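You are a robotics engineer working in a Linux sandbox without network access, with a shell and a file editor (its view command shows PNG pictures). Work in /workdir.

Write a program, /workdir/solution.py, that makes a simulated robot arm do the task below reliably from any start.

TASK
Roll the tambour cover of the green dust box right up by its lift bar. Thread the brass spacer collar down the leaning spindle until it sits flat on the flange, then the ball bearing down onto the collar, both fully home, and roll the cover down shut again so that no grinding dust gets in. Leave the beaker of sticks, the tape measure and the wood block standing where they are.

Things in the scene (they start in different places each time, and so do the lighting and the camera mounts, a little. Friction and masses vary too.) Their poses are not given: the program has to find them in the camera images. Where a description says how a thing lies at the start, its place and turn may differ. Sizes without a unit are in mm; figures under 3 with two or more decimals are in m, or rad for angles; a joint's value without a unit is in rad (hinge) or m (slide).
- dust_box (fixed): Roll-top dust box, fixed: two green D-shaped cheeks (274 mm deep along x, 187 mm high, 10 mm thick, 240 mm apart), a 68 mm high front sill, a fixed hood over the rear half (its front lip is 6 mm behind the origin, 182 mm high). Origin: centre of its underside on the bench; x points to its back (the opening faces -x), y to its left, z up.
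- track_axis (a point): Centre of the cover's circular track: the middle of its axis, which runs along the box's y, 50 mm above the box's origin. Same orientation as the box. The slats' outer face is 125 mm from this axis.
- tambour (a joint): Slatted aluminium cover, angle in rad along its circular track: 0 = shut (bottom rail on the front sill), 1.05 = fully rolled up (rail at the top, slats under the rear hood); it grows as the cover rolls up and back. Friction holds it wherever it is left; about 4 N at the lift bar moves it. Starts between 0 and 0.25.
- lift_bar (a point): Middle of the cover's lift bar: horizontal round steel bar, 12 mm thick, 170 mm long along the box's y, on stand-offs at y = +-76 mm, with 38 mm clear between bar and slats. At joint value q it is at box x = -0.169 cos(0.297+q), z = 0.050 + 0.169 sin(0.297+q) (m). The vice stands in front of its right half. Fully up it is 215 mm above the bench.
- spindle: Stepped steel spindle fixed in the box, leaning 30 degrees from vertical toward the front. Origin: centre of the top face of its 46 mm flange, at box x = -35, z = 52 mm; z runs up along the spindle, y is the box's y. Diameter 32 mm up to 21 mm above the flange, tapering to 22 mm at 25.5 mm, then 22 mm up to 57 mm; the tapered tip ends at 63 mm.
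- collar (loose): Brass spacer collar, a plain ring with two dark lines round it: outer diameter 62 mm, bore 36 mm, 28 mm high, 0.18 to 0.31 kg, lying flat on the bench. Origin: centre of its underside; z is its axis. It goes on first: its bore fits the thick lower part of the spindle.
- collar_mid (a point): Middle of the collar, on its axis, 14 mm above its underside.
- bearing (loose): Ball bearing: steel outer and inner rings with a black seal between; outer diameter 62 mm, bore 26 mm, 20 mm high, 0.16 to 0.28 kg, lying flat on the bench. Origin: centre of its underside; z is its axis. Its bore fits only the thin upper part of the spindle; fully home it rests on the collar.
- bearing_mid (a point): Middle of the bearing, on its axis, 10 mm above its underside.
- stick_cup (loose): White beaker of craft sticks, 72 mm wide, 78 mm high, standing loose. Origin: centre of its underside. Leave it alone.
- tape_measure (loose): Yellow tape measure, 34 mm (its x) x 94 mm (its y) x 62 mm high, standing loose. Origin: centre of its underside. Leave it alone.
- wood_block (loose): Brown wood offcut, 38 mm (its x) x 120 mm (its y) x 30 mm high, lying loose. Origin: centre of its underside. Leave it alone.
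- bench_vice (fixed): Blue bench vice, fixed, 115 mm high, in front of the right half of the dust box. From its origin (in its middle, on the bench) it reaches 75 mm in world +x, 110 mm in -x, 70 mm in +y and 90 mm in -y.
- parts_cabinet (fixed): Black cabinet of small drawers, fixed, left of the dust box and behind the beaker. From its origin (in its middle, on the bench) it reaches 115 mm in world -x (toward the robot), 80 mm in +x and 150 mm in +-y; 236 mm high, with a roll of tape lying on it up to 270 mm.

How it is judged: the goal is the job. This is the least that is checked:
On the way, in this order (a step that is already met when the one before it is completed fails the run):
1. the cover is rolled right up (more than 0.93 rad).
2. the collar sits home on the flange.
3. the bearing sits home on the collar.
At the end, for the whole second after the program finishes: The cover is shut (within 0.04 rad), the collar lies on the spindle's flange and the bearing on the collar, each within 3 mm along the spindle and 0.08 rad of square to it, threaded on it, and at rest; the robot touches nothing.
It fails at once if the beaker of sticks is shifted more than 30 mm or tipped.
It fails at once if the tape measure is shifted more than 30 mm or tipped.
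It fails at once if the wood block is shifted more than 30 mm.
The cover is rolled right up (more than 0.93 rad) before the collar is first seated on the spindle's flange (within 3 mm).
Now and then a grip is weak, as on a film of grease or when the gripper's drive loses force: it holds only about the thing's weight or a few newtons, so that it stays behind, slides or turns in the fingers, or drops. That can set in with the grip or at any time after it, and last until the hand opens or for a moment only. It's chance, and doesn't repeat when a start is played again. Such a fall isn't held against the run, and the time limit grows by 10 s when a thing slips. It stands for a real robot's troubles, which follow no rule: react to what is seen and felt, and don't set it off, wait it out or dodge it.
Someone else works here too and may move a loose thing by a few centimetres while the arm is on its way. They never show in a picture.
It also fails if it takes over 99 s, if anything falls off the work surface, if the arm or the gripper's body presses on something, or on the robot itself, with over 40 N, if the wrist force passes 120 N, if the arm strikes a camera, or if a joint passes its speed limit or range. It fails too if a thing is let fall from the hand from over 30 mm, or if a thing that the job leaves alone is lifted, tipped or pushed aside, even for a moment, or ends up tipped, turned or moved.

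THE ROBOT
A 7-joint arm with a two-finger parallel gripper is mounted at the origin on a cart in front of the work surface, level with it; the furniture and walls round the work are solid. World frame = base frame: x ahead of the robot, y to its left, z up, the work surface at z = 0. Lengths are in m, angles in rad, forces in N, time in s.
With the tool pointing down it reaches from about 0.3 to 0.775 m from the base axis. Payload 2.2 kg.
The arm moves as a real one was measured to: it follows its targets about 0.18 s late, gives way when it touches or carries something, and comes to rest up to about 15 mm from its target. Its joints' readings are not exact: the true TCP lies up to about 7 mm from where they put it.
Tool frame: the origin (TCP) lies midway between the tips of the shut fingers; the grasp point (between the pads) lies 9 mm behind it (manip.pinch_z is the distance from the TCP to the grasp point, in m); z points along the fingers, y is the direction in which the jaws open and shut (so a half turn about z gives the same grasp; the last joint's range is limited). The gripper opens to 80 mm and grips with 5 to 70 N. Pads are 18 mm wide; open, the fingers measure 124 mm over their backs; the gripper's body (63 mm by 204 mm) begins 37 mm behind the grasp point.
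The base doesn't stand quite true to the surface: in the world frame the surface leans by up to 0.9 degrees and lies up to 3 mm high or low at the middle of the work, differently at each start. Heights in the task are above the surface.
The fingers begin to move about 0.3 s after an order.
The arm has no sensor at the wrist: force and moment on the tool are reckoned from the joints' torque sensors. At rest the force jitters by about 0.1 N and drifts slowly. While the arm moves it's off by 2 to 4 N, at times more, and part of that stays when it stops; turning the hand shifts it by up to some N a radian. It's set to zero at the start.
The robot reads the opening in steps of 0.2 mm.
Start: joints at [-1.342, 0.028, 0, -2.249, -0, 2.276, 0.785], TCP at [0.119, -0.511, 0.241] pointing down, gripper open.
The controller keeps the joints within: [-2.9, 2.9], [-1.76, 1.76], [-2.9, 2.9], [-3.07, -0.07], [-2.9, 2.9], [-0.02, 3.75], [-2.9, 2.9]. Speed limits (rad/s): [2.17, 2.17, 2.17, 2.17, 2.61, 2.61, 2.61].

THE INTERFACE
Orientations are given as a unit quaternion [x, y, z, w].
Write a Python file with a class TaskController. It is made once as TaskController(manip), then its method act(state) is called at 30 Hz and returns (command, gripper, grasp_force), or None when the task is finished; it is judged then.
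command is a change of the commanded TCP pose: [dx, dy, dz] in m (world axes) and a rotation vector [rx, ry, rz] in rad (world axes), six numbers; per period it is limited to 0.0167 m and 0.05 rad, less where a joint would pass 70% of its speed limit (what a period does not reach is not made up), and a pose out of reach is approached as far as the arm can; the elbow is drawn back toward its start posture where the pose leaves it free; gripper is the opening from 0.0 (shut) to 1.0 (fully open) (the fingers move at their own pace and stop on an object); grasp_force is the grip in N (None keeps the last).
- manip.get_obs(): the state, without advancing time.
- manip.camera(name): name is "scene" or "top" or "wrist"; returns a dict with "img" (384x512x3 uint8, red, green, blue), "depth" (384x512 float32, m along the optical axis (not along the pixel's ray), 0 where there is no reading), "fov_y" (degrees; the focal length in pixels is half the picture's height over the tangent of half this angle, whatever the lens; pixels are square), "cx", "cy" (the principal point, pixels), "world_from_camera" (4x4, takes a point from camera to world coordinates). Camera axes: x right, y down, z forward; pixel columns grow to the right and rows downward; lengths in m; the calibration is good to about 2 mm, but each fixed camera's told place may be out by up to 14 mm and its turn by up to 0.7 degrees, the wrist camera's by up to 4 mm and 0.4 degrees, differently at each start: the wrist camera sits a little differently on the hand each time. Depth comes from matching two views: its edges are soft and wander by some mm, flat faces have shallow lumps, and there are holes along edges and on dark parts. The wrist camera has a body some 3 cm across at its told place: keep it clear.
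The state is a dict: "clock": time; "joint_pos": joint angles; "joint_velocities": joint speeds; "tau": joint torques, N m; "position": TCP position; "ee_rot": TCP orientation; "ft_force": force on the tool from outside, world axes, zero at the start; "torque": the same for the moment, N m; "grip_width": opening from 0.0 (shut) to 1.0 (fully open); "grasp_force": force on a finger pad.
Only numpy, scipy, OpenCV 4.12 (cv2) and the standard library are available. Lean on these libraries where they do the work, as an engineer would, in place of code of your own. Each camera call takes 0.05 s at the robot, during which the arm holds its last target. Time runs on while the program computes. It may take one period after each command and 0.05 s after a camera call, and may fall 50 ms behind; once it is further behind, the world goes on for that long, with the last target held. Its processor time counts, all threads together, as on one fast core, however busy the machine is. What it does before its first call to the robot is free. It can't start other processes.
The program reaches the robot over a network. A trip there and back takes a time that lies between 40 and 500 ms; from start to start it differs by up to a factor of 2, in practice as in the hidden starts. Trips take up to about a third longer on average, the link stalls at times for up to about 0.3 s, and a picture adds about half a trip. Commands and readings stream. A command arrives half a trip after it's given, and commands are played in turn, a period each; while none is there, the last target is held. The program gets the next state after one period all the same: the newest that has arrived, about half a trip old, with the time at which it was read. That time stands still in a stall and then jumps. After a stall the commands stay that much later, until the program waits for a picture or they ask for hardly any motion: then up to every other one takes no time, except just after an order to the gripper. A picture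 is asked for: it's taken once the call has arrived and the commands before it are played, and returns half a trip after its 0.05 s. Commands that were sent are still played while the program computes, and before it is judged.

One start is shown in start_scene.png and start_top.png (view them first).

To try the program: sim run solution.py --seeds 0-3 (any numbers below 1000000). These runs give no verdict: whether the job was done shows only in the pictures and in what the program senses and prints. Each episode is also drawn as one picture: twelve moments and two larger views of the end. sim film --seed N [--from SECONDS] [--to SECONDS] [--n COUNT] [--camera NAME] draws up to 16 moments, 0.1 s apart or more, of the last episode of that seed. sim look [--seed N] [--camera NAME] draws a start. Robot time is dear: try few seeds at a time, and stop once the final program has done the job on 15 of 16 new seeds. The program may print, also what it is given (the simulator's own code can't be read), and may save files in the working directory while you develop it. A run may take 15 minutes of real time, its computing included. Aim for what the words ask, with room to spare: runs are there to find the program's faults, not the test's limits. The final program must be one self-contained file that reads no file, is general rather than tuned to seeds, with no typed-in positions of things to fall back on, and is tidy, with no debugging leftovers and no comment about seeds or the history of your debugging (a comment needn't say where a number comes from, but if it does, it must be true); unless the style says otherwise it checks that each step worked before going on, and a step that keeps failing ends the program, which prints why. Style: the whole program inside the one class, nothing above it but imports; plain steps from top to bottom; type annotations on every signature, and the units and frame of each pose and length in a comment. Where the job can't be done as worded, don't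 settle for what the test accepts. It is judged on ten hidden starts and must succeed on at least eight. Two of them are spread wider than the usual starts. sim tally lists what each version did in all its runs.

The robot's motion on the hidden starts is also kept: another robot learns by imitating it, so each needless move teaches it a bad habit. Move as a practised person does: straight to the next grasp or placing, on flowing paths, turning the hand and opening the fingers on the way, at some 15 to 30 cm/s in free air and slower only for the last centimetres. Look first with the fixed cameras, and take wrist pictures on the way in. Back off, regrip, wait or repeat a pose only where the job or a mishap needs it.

View /workdir/start_scene.png

View /workdir/start_top.png

```bash
cd /workdir; ls -la; sim --help; sim run --help; sim film --help; sim look --help; nproc; python3 -V; python3 -c "import matplotlib; print(matplotlib.__version__)"
```

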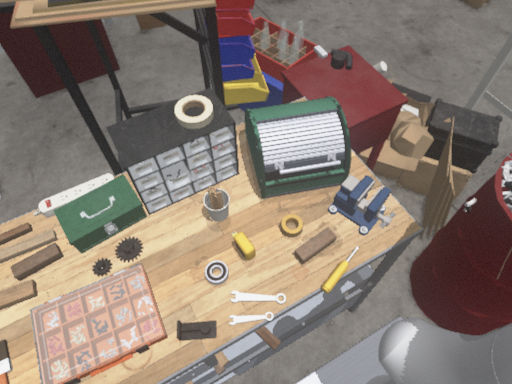

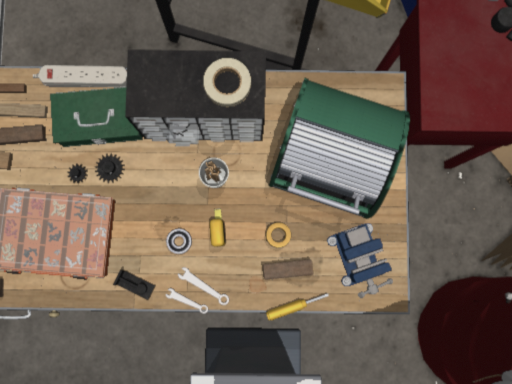

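```text
total 576
drwxr-xr-x  3 agent agent   4096 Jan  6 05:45 .
drwxr-xr-x 23 root  root    4096 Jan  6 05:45 ..
drwxr-xr-x  2 agent agent   4096 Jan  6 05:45 pics
-rw-r--r--  1 agent agent 332023 Jan  1  1970 start_scene.png
-rw-r--r--  1 agent agent 239546 Jan  1  1970 start_top.png
usage: sim [-h] {run,look,film,tally} ...

positional arguments:
  {run,look,film,tally}

options:
  -h, --help            show this help message and exit
usage: sim run [-h] [--seeds SEEDS] [--film] program

positional arguments:
  program

options:
  -h, --help     show this help message and exit
  --seeds SEEDS
  --film
usage: sim film [-h] [--seed SEED] [--from START] [--to STOP] [--n N]
                [--camera CAMERA]

options:
  -h, --help       show this help message and exit
  --seed SEED
  --from START
  --to STOP
  --n N
  --camera CAMERA
usage: sim look [-h] [--seed SEED] [--camera CAMERA]

options:
  -h, --help       show this help message and exit
  --seed SEED
  --camera CAMERA
4
Python 3.13.15
Traceback (most recent call last):
  File "<string>", line 1, in <module>
    import matplotlib; print(matplotlib.__version__)
    ^^^^^^^^^^^^^^^^^
ModuleNotFoundError: No module named 'matplotlib'
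```

```bash
cd /workdir; mkdir -p dev data; cat > dev/grab.py <<'E'
import numpy as np, pickle, time, os
class TaskController:
    def __init__(s, manip):
        s.m=manip; s.n=0
        print([a for a in dir(manip) if not a.startswith('_')], manip.pinch_z)
    def act(s, st):
        s.n+=1
        if s.n==1:
            d={k:s.m.camera(k) for k in ('top','scene','wrist')}
            d['top2']=s.m.camera('top')
            d['state']=st
            print(st)
            for k in ('top','scene','wrist'):
                print(k,{a:(np.round(b,3) if a not in('img','depth') else None) for a,b in d[k].items()})
            fn='data/g_%d.pkl'%(time.time()*1000)
            print(fn)
            pickle.dump(d,open(fn,'wb'))
        print(st['clock'])
        if s.n>4: return None
        return np.zeros(6),1.0,None
E
time sim run dev/grab.py --seeds 0-1; ls pics data
```

```text
seed 0: ran (2.18 s)
  peaks (forces smoothed over 0.04 s; joint_speed as a share of its limit): {'wrist_N': 0.08, 'joint_speed': 0.0}
  printed:
    ['MotionError', 'camera', 'get_obs', 'pinch_z'] 0.0088
    {'clock': 0.0, 'joint_pos': array([-1.34210299e+00,  2.64283876e-02,  1.22290180e-04, -2.24804822e+00,
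            2.55336937e-08,  2.27614504e+00,  7.85409147e-01]), 'joint_velocities': array([-0.00191321, -0.00112187, -0.00110654,  0.00061239,  0.00098662,
            0.00226882,  0.00041121]), 'tau': array([-7.14043216e-02, -2.86924082e+01, -1.31105485e-02,  2.07721174e+01,
            4.78945565e-01,  2.22546242e+00,  2.20610094e-01]), 'position': array([ 0.11916325, -0.51166096,  0.24210133]), 'ee_rot': array([ 7.83202221e-01, -6.21766504e-01,  6.54380440e-04,  5.17409409e-04]), 'ft_force': array([0., 0., 0.]), 'torque': array([-0.00156379, -0.00101152, -0.00235219]), 'grasp_force': 0.0, 'grip_width': 1.0002484472049689}
    top {'img': None, 'depth': None, 'fov_y': np.float64(36.885), 'cx': np.float64(252.323), 'cy': np.float64(193.861), 'world_from_camera': array([[-0.003, -0.994,  0.109,  0.451],
           [-1.   ,  0.004,  0.007,  0.021],
           [-0.007, -0.109, -0.994,  1.417],
           [ 0.   ,  0.   ,  0.   ,  1.   ]])}
    scene {'img': None, 'depth': None, 'fov_y': np.float64(54.017), 'cx': np.float64(255.139), 'cy': np.float64(190.975), 'world_from_camera': array([[-0.522, -0.715,  0.465,  0.094],
           [-0.853,  0.454, -0.259,  0.254],
           [-0.026, -0.531, -0.847,  0.946],
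           [ 0.   ,  0.   ,  0.   ,  1.   ]])}
    wrist {'img': None, 'depth': None, 'fov_y': np.float64(66.02), 'cx': np.float64(255.583), 'cy': np.float64(191.976), 'world_from_camera': array([[-0.974, -0.211, -0.082,  0.132],
           [-0.227,  0.909,  0.35 , -0.59 ],
           [ 0.   ,  0.36 , -0.933,  0.334],
           [ 0.   ,  0.   ,  0.   ,  1.   ]])}
    data/g_1799214508913.pkl
    0.0
    0.6917
    0.7167
    0.75
    0.7833
seed 1: ran (2.12 s)
  peaks (forces smoothed over 0.04 s; joint_speed as a share of its limit): {'wrist_N': 0.08, 'joint_speed': 0.0}
  printed:
    ['MotionError', 'camera', 'get_obs', 'pinch_z'] 0.0088
    {'clock': 0.0, 'joint_pos': array([-1.34209886e+00,  2.64295581e-02,  1.01118538e-04, -2.24805639e+00,
            1.65484995e-06,  2.27616009e+00,  7.85397413e-01]), 'joint_velocities': array([-1.60215660e-03,  7.70798537e-08,  1.96264210e-03,  1.97126792e-03,
            1.29085808e-03,  1.69116979e-03,  9.39694014e-04]), 'tau': array([  0.3486011 , -28.80577093,   0.40327414,  20.73375564,
             0.49214354,   2.22217448,   0.22004346]), 'position': array([ 0.11915464, -0.51166285,  0.2420985 ]), 'ee_rot': array([ 7.83200244e-01, -6.21768990e-01,  6.56815589e-04,  5.18922519e-04]), 'ft_force': array([0., 0., 0.]), 'torque': array([ 0.00232116, -0.00531071,  0.00157123]), 'grasp_force': 0.0, 'grip_width': 1.0002484472049689}
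    top {'img': None, 'depth': None, 'fov_y': np.float64(36.885), 'cx': np.float64(252.323), 'cy': np.float64(193.861), 'world_from_camera': array([[-1.900e-02, -9.970e-01,  7.300e-02,  4.580e-01],
           [-1.000e+00,  1.900e-02, -2.000e-03,  2.700e-02],
           [ 1.000e-03, -7.300e-02, -9.970e-01,  1.405e+00],
           [ 0.000e+00,  0.000e+00,  0.000e+00,  1.000e+00]])}
    scene {'img': None, 'depth': None, 'fov_y': np.float64(54.017), 'cx': np.float64(255.139), 'cy': np.float64(190.975), 'world_from_camera': array([[-0.465, -0.745,  0.479,  0.125],
           [-0.885,  0.392, -0.25 ,  0.283],
           [-0.001, -0.54 , -0.841,  0.942],
           [ 0.   ,  0.   ,  0.   ,  1.   ]])}
    wrist {'img': None, 'depth': None, 'fov_y': np.float64(66.02), 'cx': np.float64(255.583), 'cy': np.float64(191.976), 'world_from_camera': array([[-0.974, -0.211, -0.082,  0.132],
           [-0.227,  0.909,  0.35 , -0.59 ],
           [ 0.   ,  0.36 , -0.933,  0.334],
           [ 0.   ,  0.   ,  0.   ,  1.   ]])}
    data/g_1799214508871.pkl
    0.0
    0.6417
    0.675
    0.7083
    0.7417
seed 0 drawn, picture: /workdir/pics/film_2_0.png
seed 1 drawn, picture: /workdir/pics/film_2_1.png
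2 run
data:
g_1799214508871.pkl
g_1799214508913.pkl

pics:
film_2_0.png
film_2_1.png

real	0m16.157s
user	0m0.026s
sys	0m0.013s
```

```bash
cd /workdir; sed -i '/print(st)/d; /print(k,/d; /for k in (.top.,.scene.,.wrist.):$/d; /print(st\[.clock/d; /print(\[a/d' dev/grab.py; sim run dev/grab.py --seeds 2-11 > log.txt; grep -E "^seed.*ran|data/" log.txt | paste - - | awk '{gsub(":","",$2); print "mv",$NF,"data/s"$2".pkl"}' | sh; mv data/g_*913.pkl data/s0.pkl; mv data/g_*871.pkl data/s1.pkl; ls data
cat > dev/mont.py <<'E'
import pickle,cv2,numpy as np
D=[pickle.load(open(f'data/s{i}.pkl','rb')) for i in range(12)]
for k in ('top','scene'):
    im=np.vstack([np.hstack([D[r*3+c][k]['img'] for c in range(3)]) for r in range(4)])
    cv2.imwrite(f'pics/m_{k}.png',im[...,::-1])
E
python3 dev/mont.py
```

View /workdir/pics/m_top.png

View /workdir/pics/m_scene.png

View /workdir/pics/film_2_0.png

```text
s0.pkl
s1.pkl
s10.pkl
s11.pkl
s2.pkl
s3.pkl
s4.pkl
s5.pkl
s6.pkl
s7.pkl
s8.pkl
s9.pkl
```

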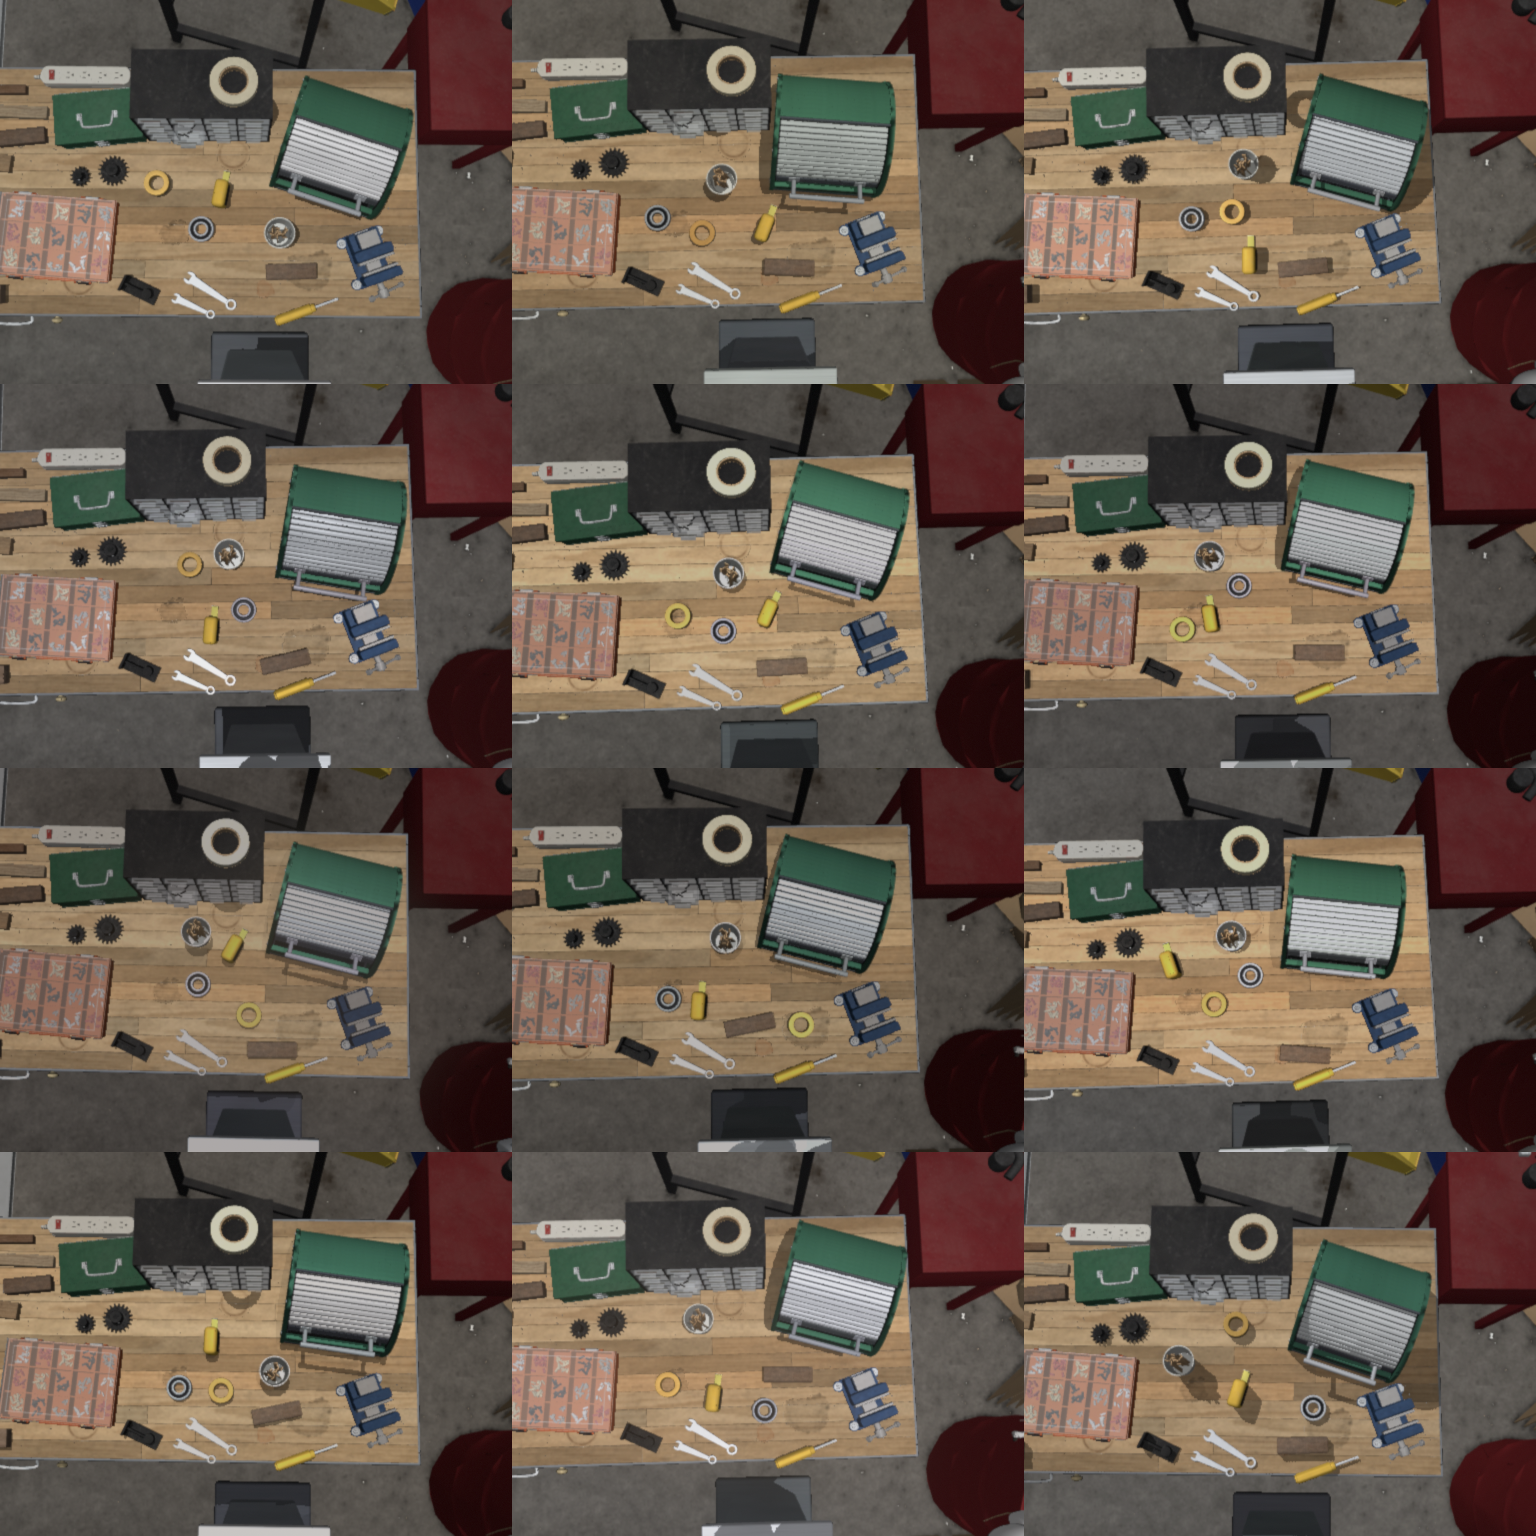

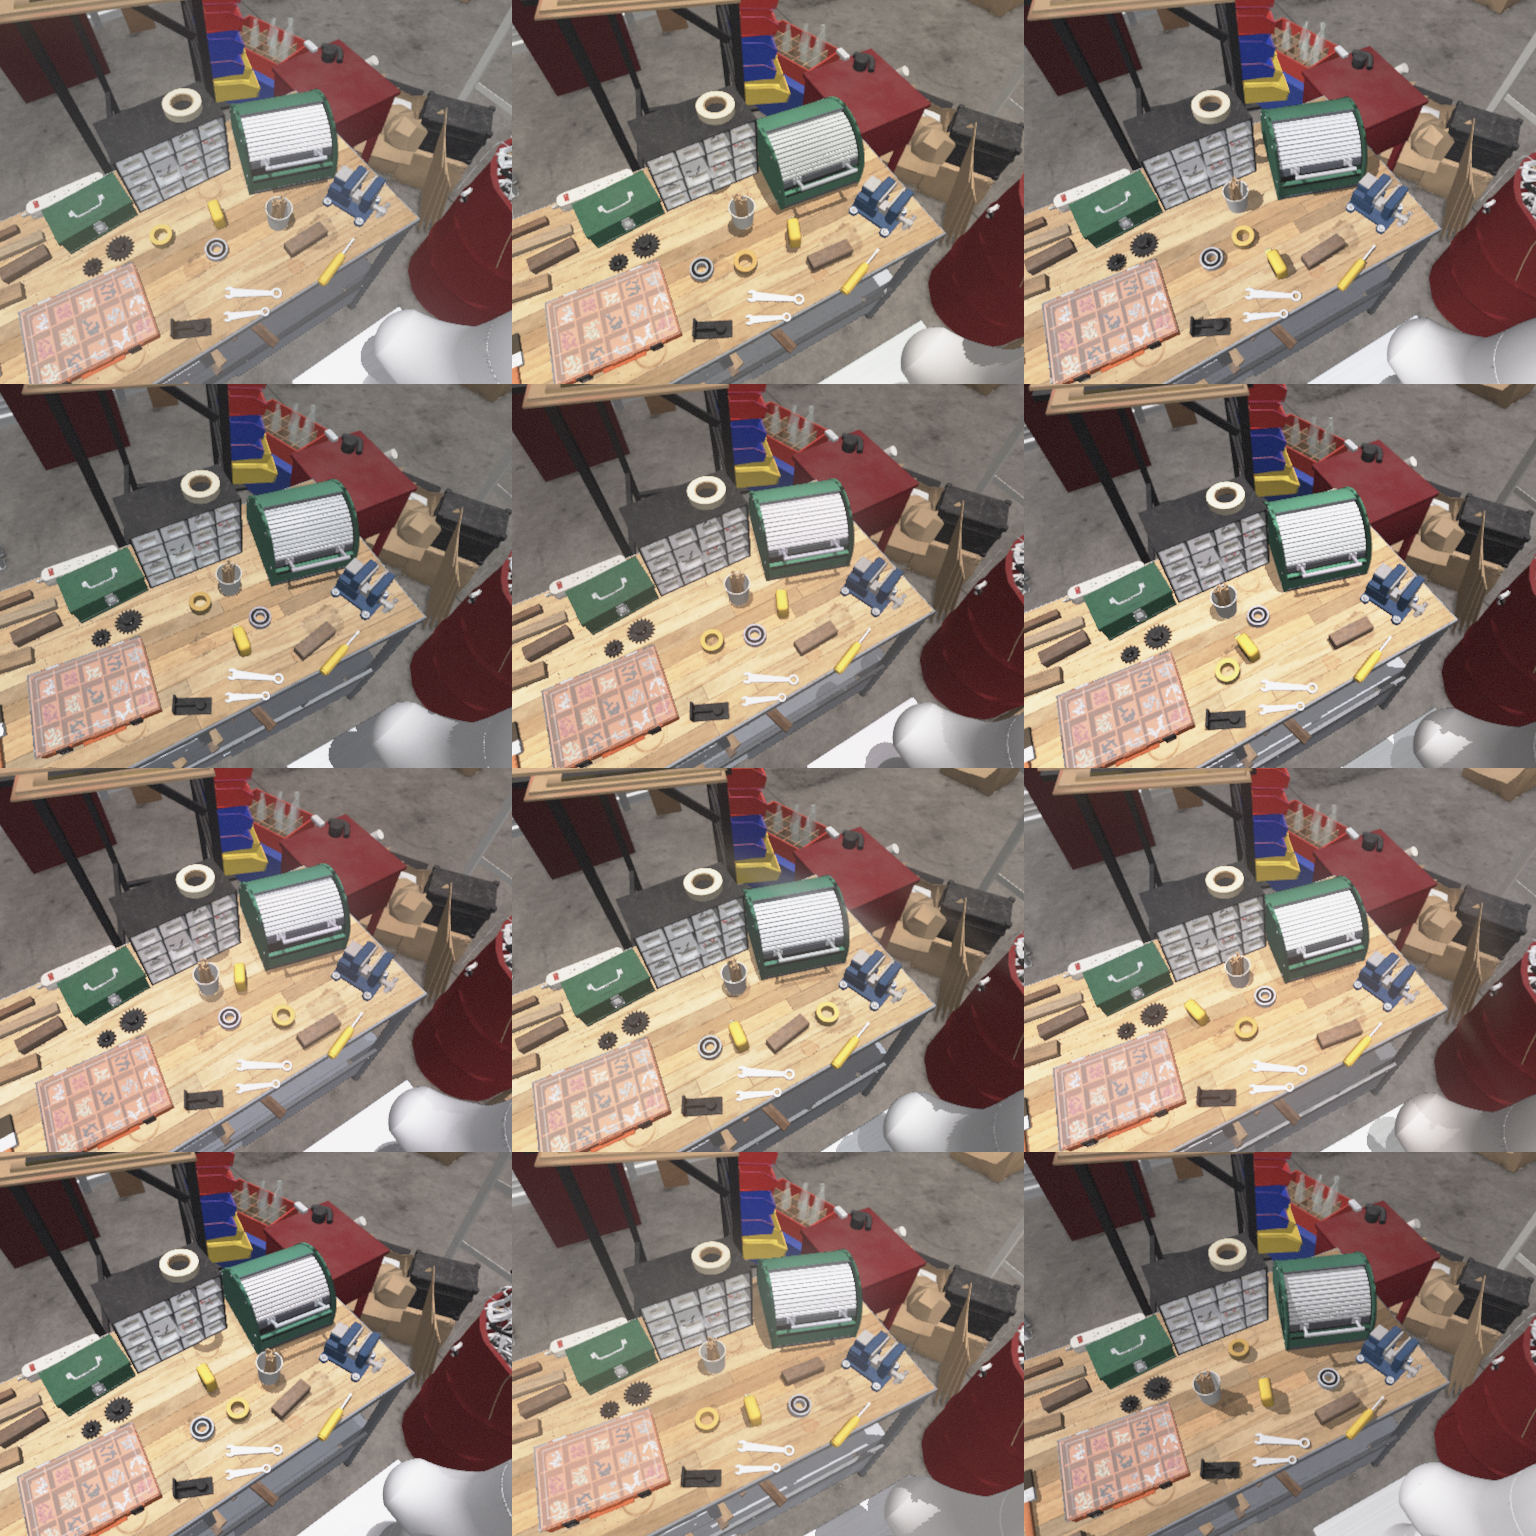

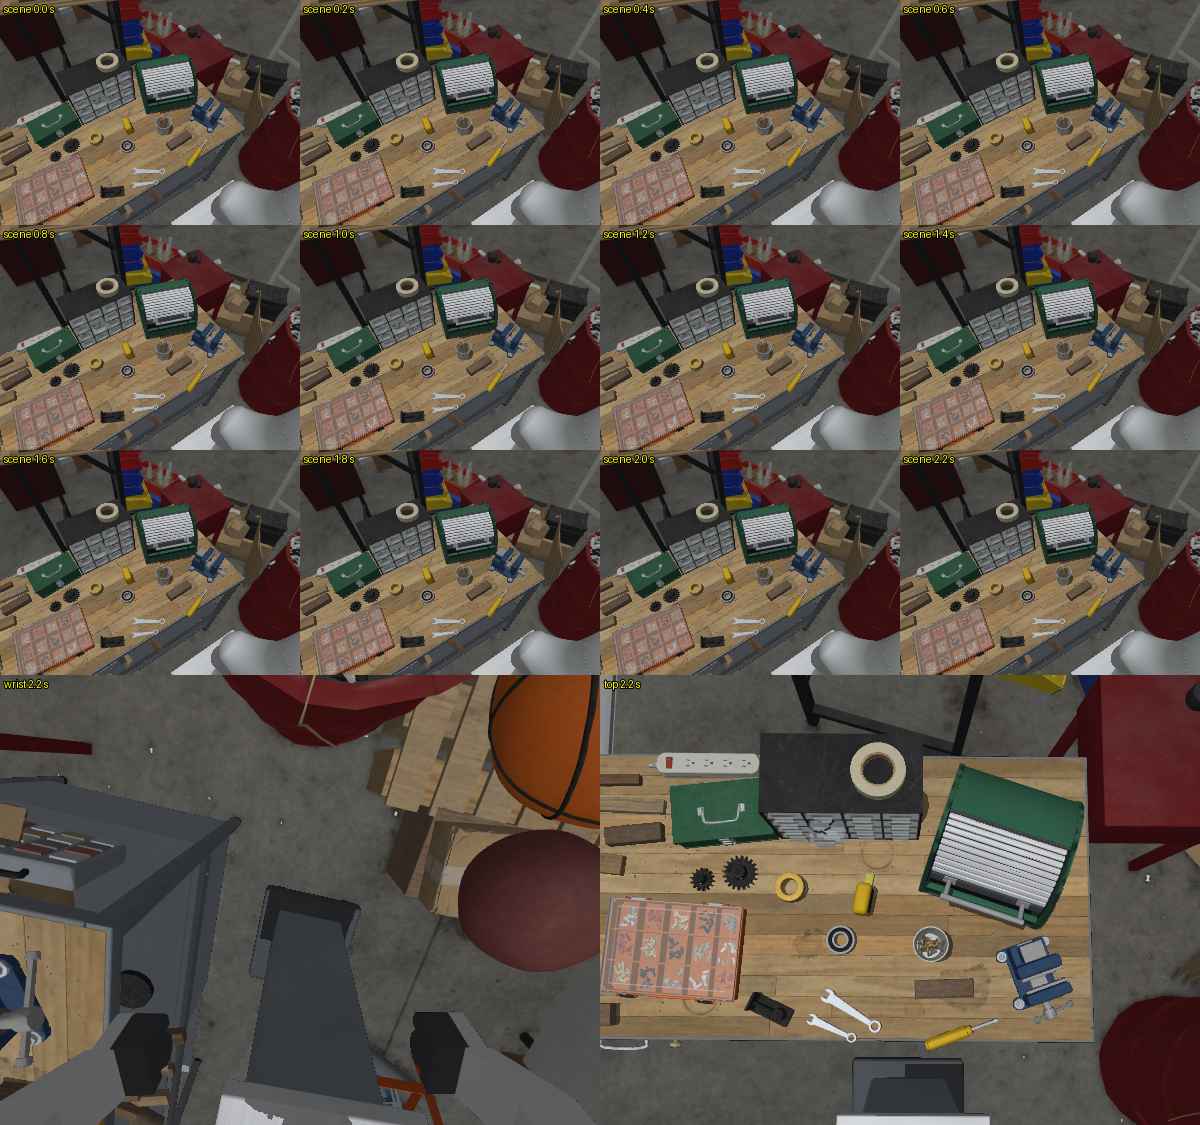

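```bash
cd /workdir; cat > dev/u.py <<'E'
import pickle,cv2,numpy as np
from scipy.spatial.transform import Rotation as R
np.set_printoptions(precision=4,suppress=True,linewidth=160)
def load(i): return pickle.load(open(f'data/s{i}.pkl','rb'))
def cloud(c):
    d=c['depth'];h,w=d.shape;f=h/2/np.tan(np.radians(c['fov_y'])/2)
    v,u=np.mgrid[:h,:w]
    P=np.dstack([(u-c['cx'])/f*d,(v-c['cy'])/f*d,d]);T=c['world_from_camera']
    return P@T[:3,:3].T+T[:3,3], d>0
def col(z,ok,lo,hi):
    im=cv2.applyColorMap(np.clip((z-lo)/(hi-lo)*255,0,255).astype(np.uint8),cv2.COLORMAP_TURBO); im[~ok]=0; return im
E
cat > dev/a.py <<'E'
import sys; sys.path.insert(0,'dev')
from u import *
d=load(0)
rows=[]
for k in ('top','scene'):
    P,ok=cloud(d[k])
    a=col(P[...,2],ok,-.02,.06); b=col(P[...,2],ok,-.02,.25)
    rows.append(np.hstack([cv2.resize(x[60:330,120:430],None,fx=2.5,fy=2.5,interpolation=cv2.INTER_NEAREST) for x in (a,b)]))
cv2.imwrite('pics/a.png',np.vstack(rows))
for i in range(12):
    d=load(i);s=d['state'];T=np.eye(4);T[:3,:3]=R.from_quat(s['ee_rot']).as_matrix();T[:3,3]=s['position']
    X=np.linalg.inv(T)@d['wrist']['world_from_camera']
    print(X[:3,3],X[:3,0],X[:3,2], d['scene']['world_from_camera'][:3,3])
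print(T)
E
python3 dev/a.py
```

View /workdir/pics/a.png

```text
[ 0.079   0.0049 -0.0919] [-0.0002  1.     -0.0005] [-0.3611  0.0004  0.9325] [0.0941 0.254  0.946 ]
[ 0.079   0.0049 -0.0919] [-0.0002  1.     -0.0005] [-0.3611  0.0004  0.9325] [0.1251 0.2834 0.9415]
[ 0.079   0.0049 -0.0919] [-0.0002  1.     -0.0005] [-0.3611  0.0004  0.9325] [0.0841 0.2582 0.9425]
[ 0.079   0.0049 -0.0919] [-0.0002  1.     -0.0005] [-0.3611  0.0004  0.9325] [0.0847 0.2774 0.9381]
[ 0.079   0.0049 -0.0919] [-0.0002  1.     -0.0005] [-0.3611  0.0004  0.9325] [0.1129 0.2925 0.9714]
[ 0.079   0.0049 -0.0919] [-0.0002  1.     -0.0005] [-0.3611  0.0004  0.9325] [0.1048 0.2825 0.9419]
[ 0.079   0.0049 -0.0919] [-0.0002  1.     -0.0005] [-0.3611  0.0004  0.9325] [0.1238 0.294  0.9734]
[ 0.079   0.0049 -0.0919] [-0.0002  1.     -0.0005] [-0.3611  0.0004  0.9325] [0.0712 0.2638 0.934 ]
[ 0.079   0.0049 -0.0919] [-0.0002  1.     -0.0005] [-0.3611  0.0004  0.9325] [0.0885 0.2873 0.9579]
[ 0.079   0.0049 -0.0919] [-0.0002  1.     -0.0005] [-0.3611  0.0004  0.9325] [0.0949 0.3034 0.9406]
[ 0.079   0.0049 -0.0919] [-0.0002  1.     -0.0005] [-0.3611  0.0004  0.9325] [0.0901 0.2849 0.946 ]
[ 0.079   0.0049 -0.0919] [-0.0002  1.     -0.0005] [-0.3611  0.0004  0.9325] [0.0741 0.2925 0.949 ]
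[[ 0.2268 -0.9739  0.0004  0.1192]
 [-0.9739 -0.2268 -0.0016 -0.5117]
 [ 0.0017 -0.     -1.      0.2421]
 [ 0.      0.      0.      1.    ]]
```

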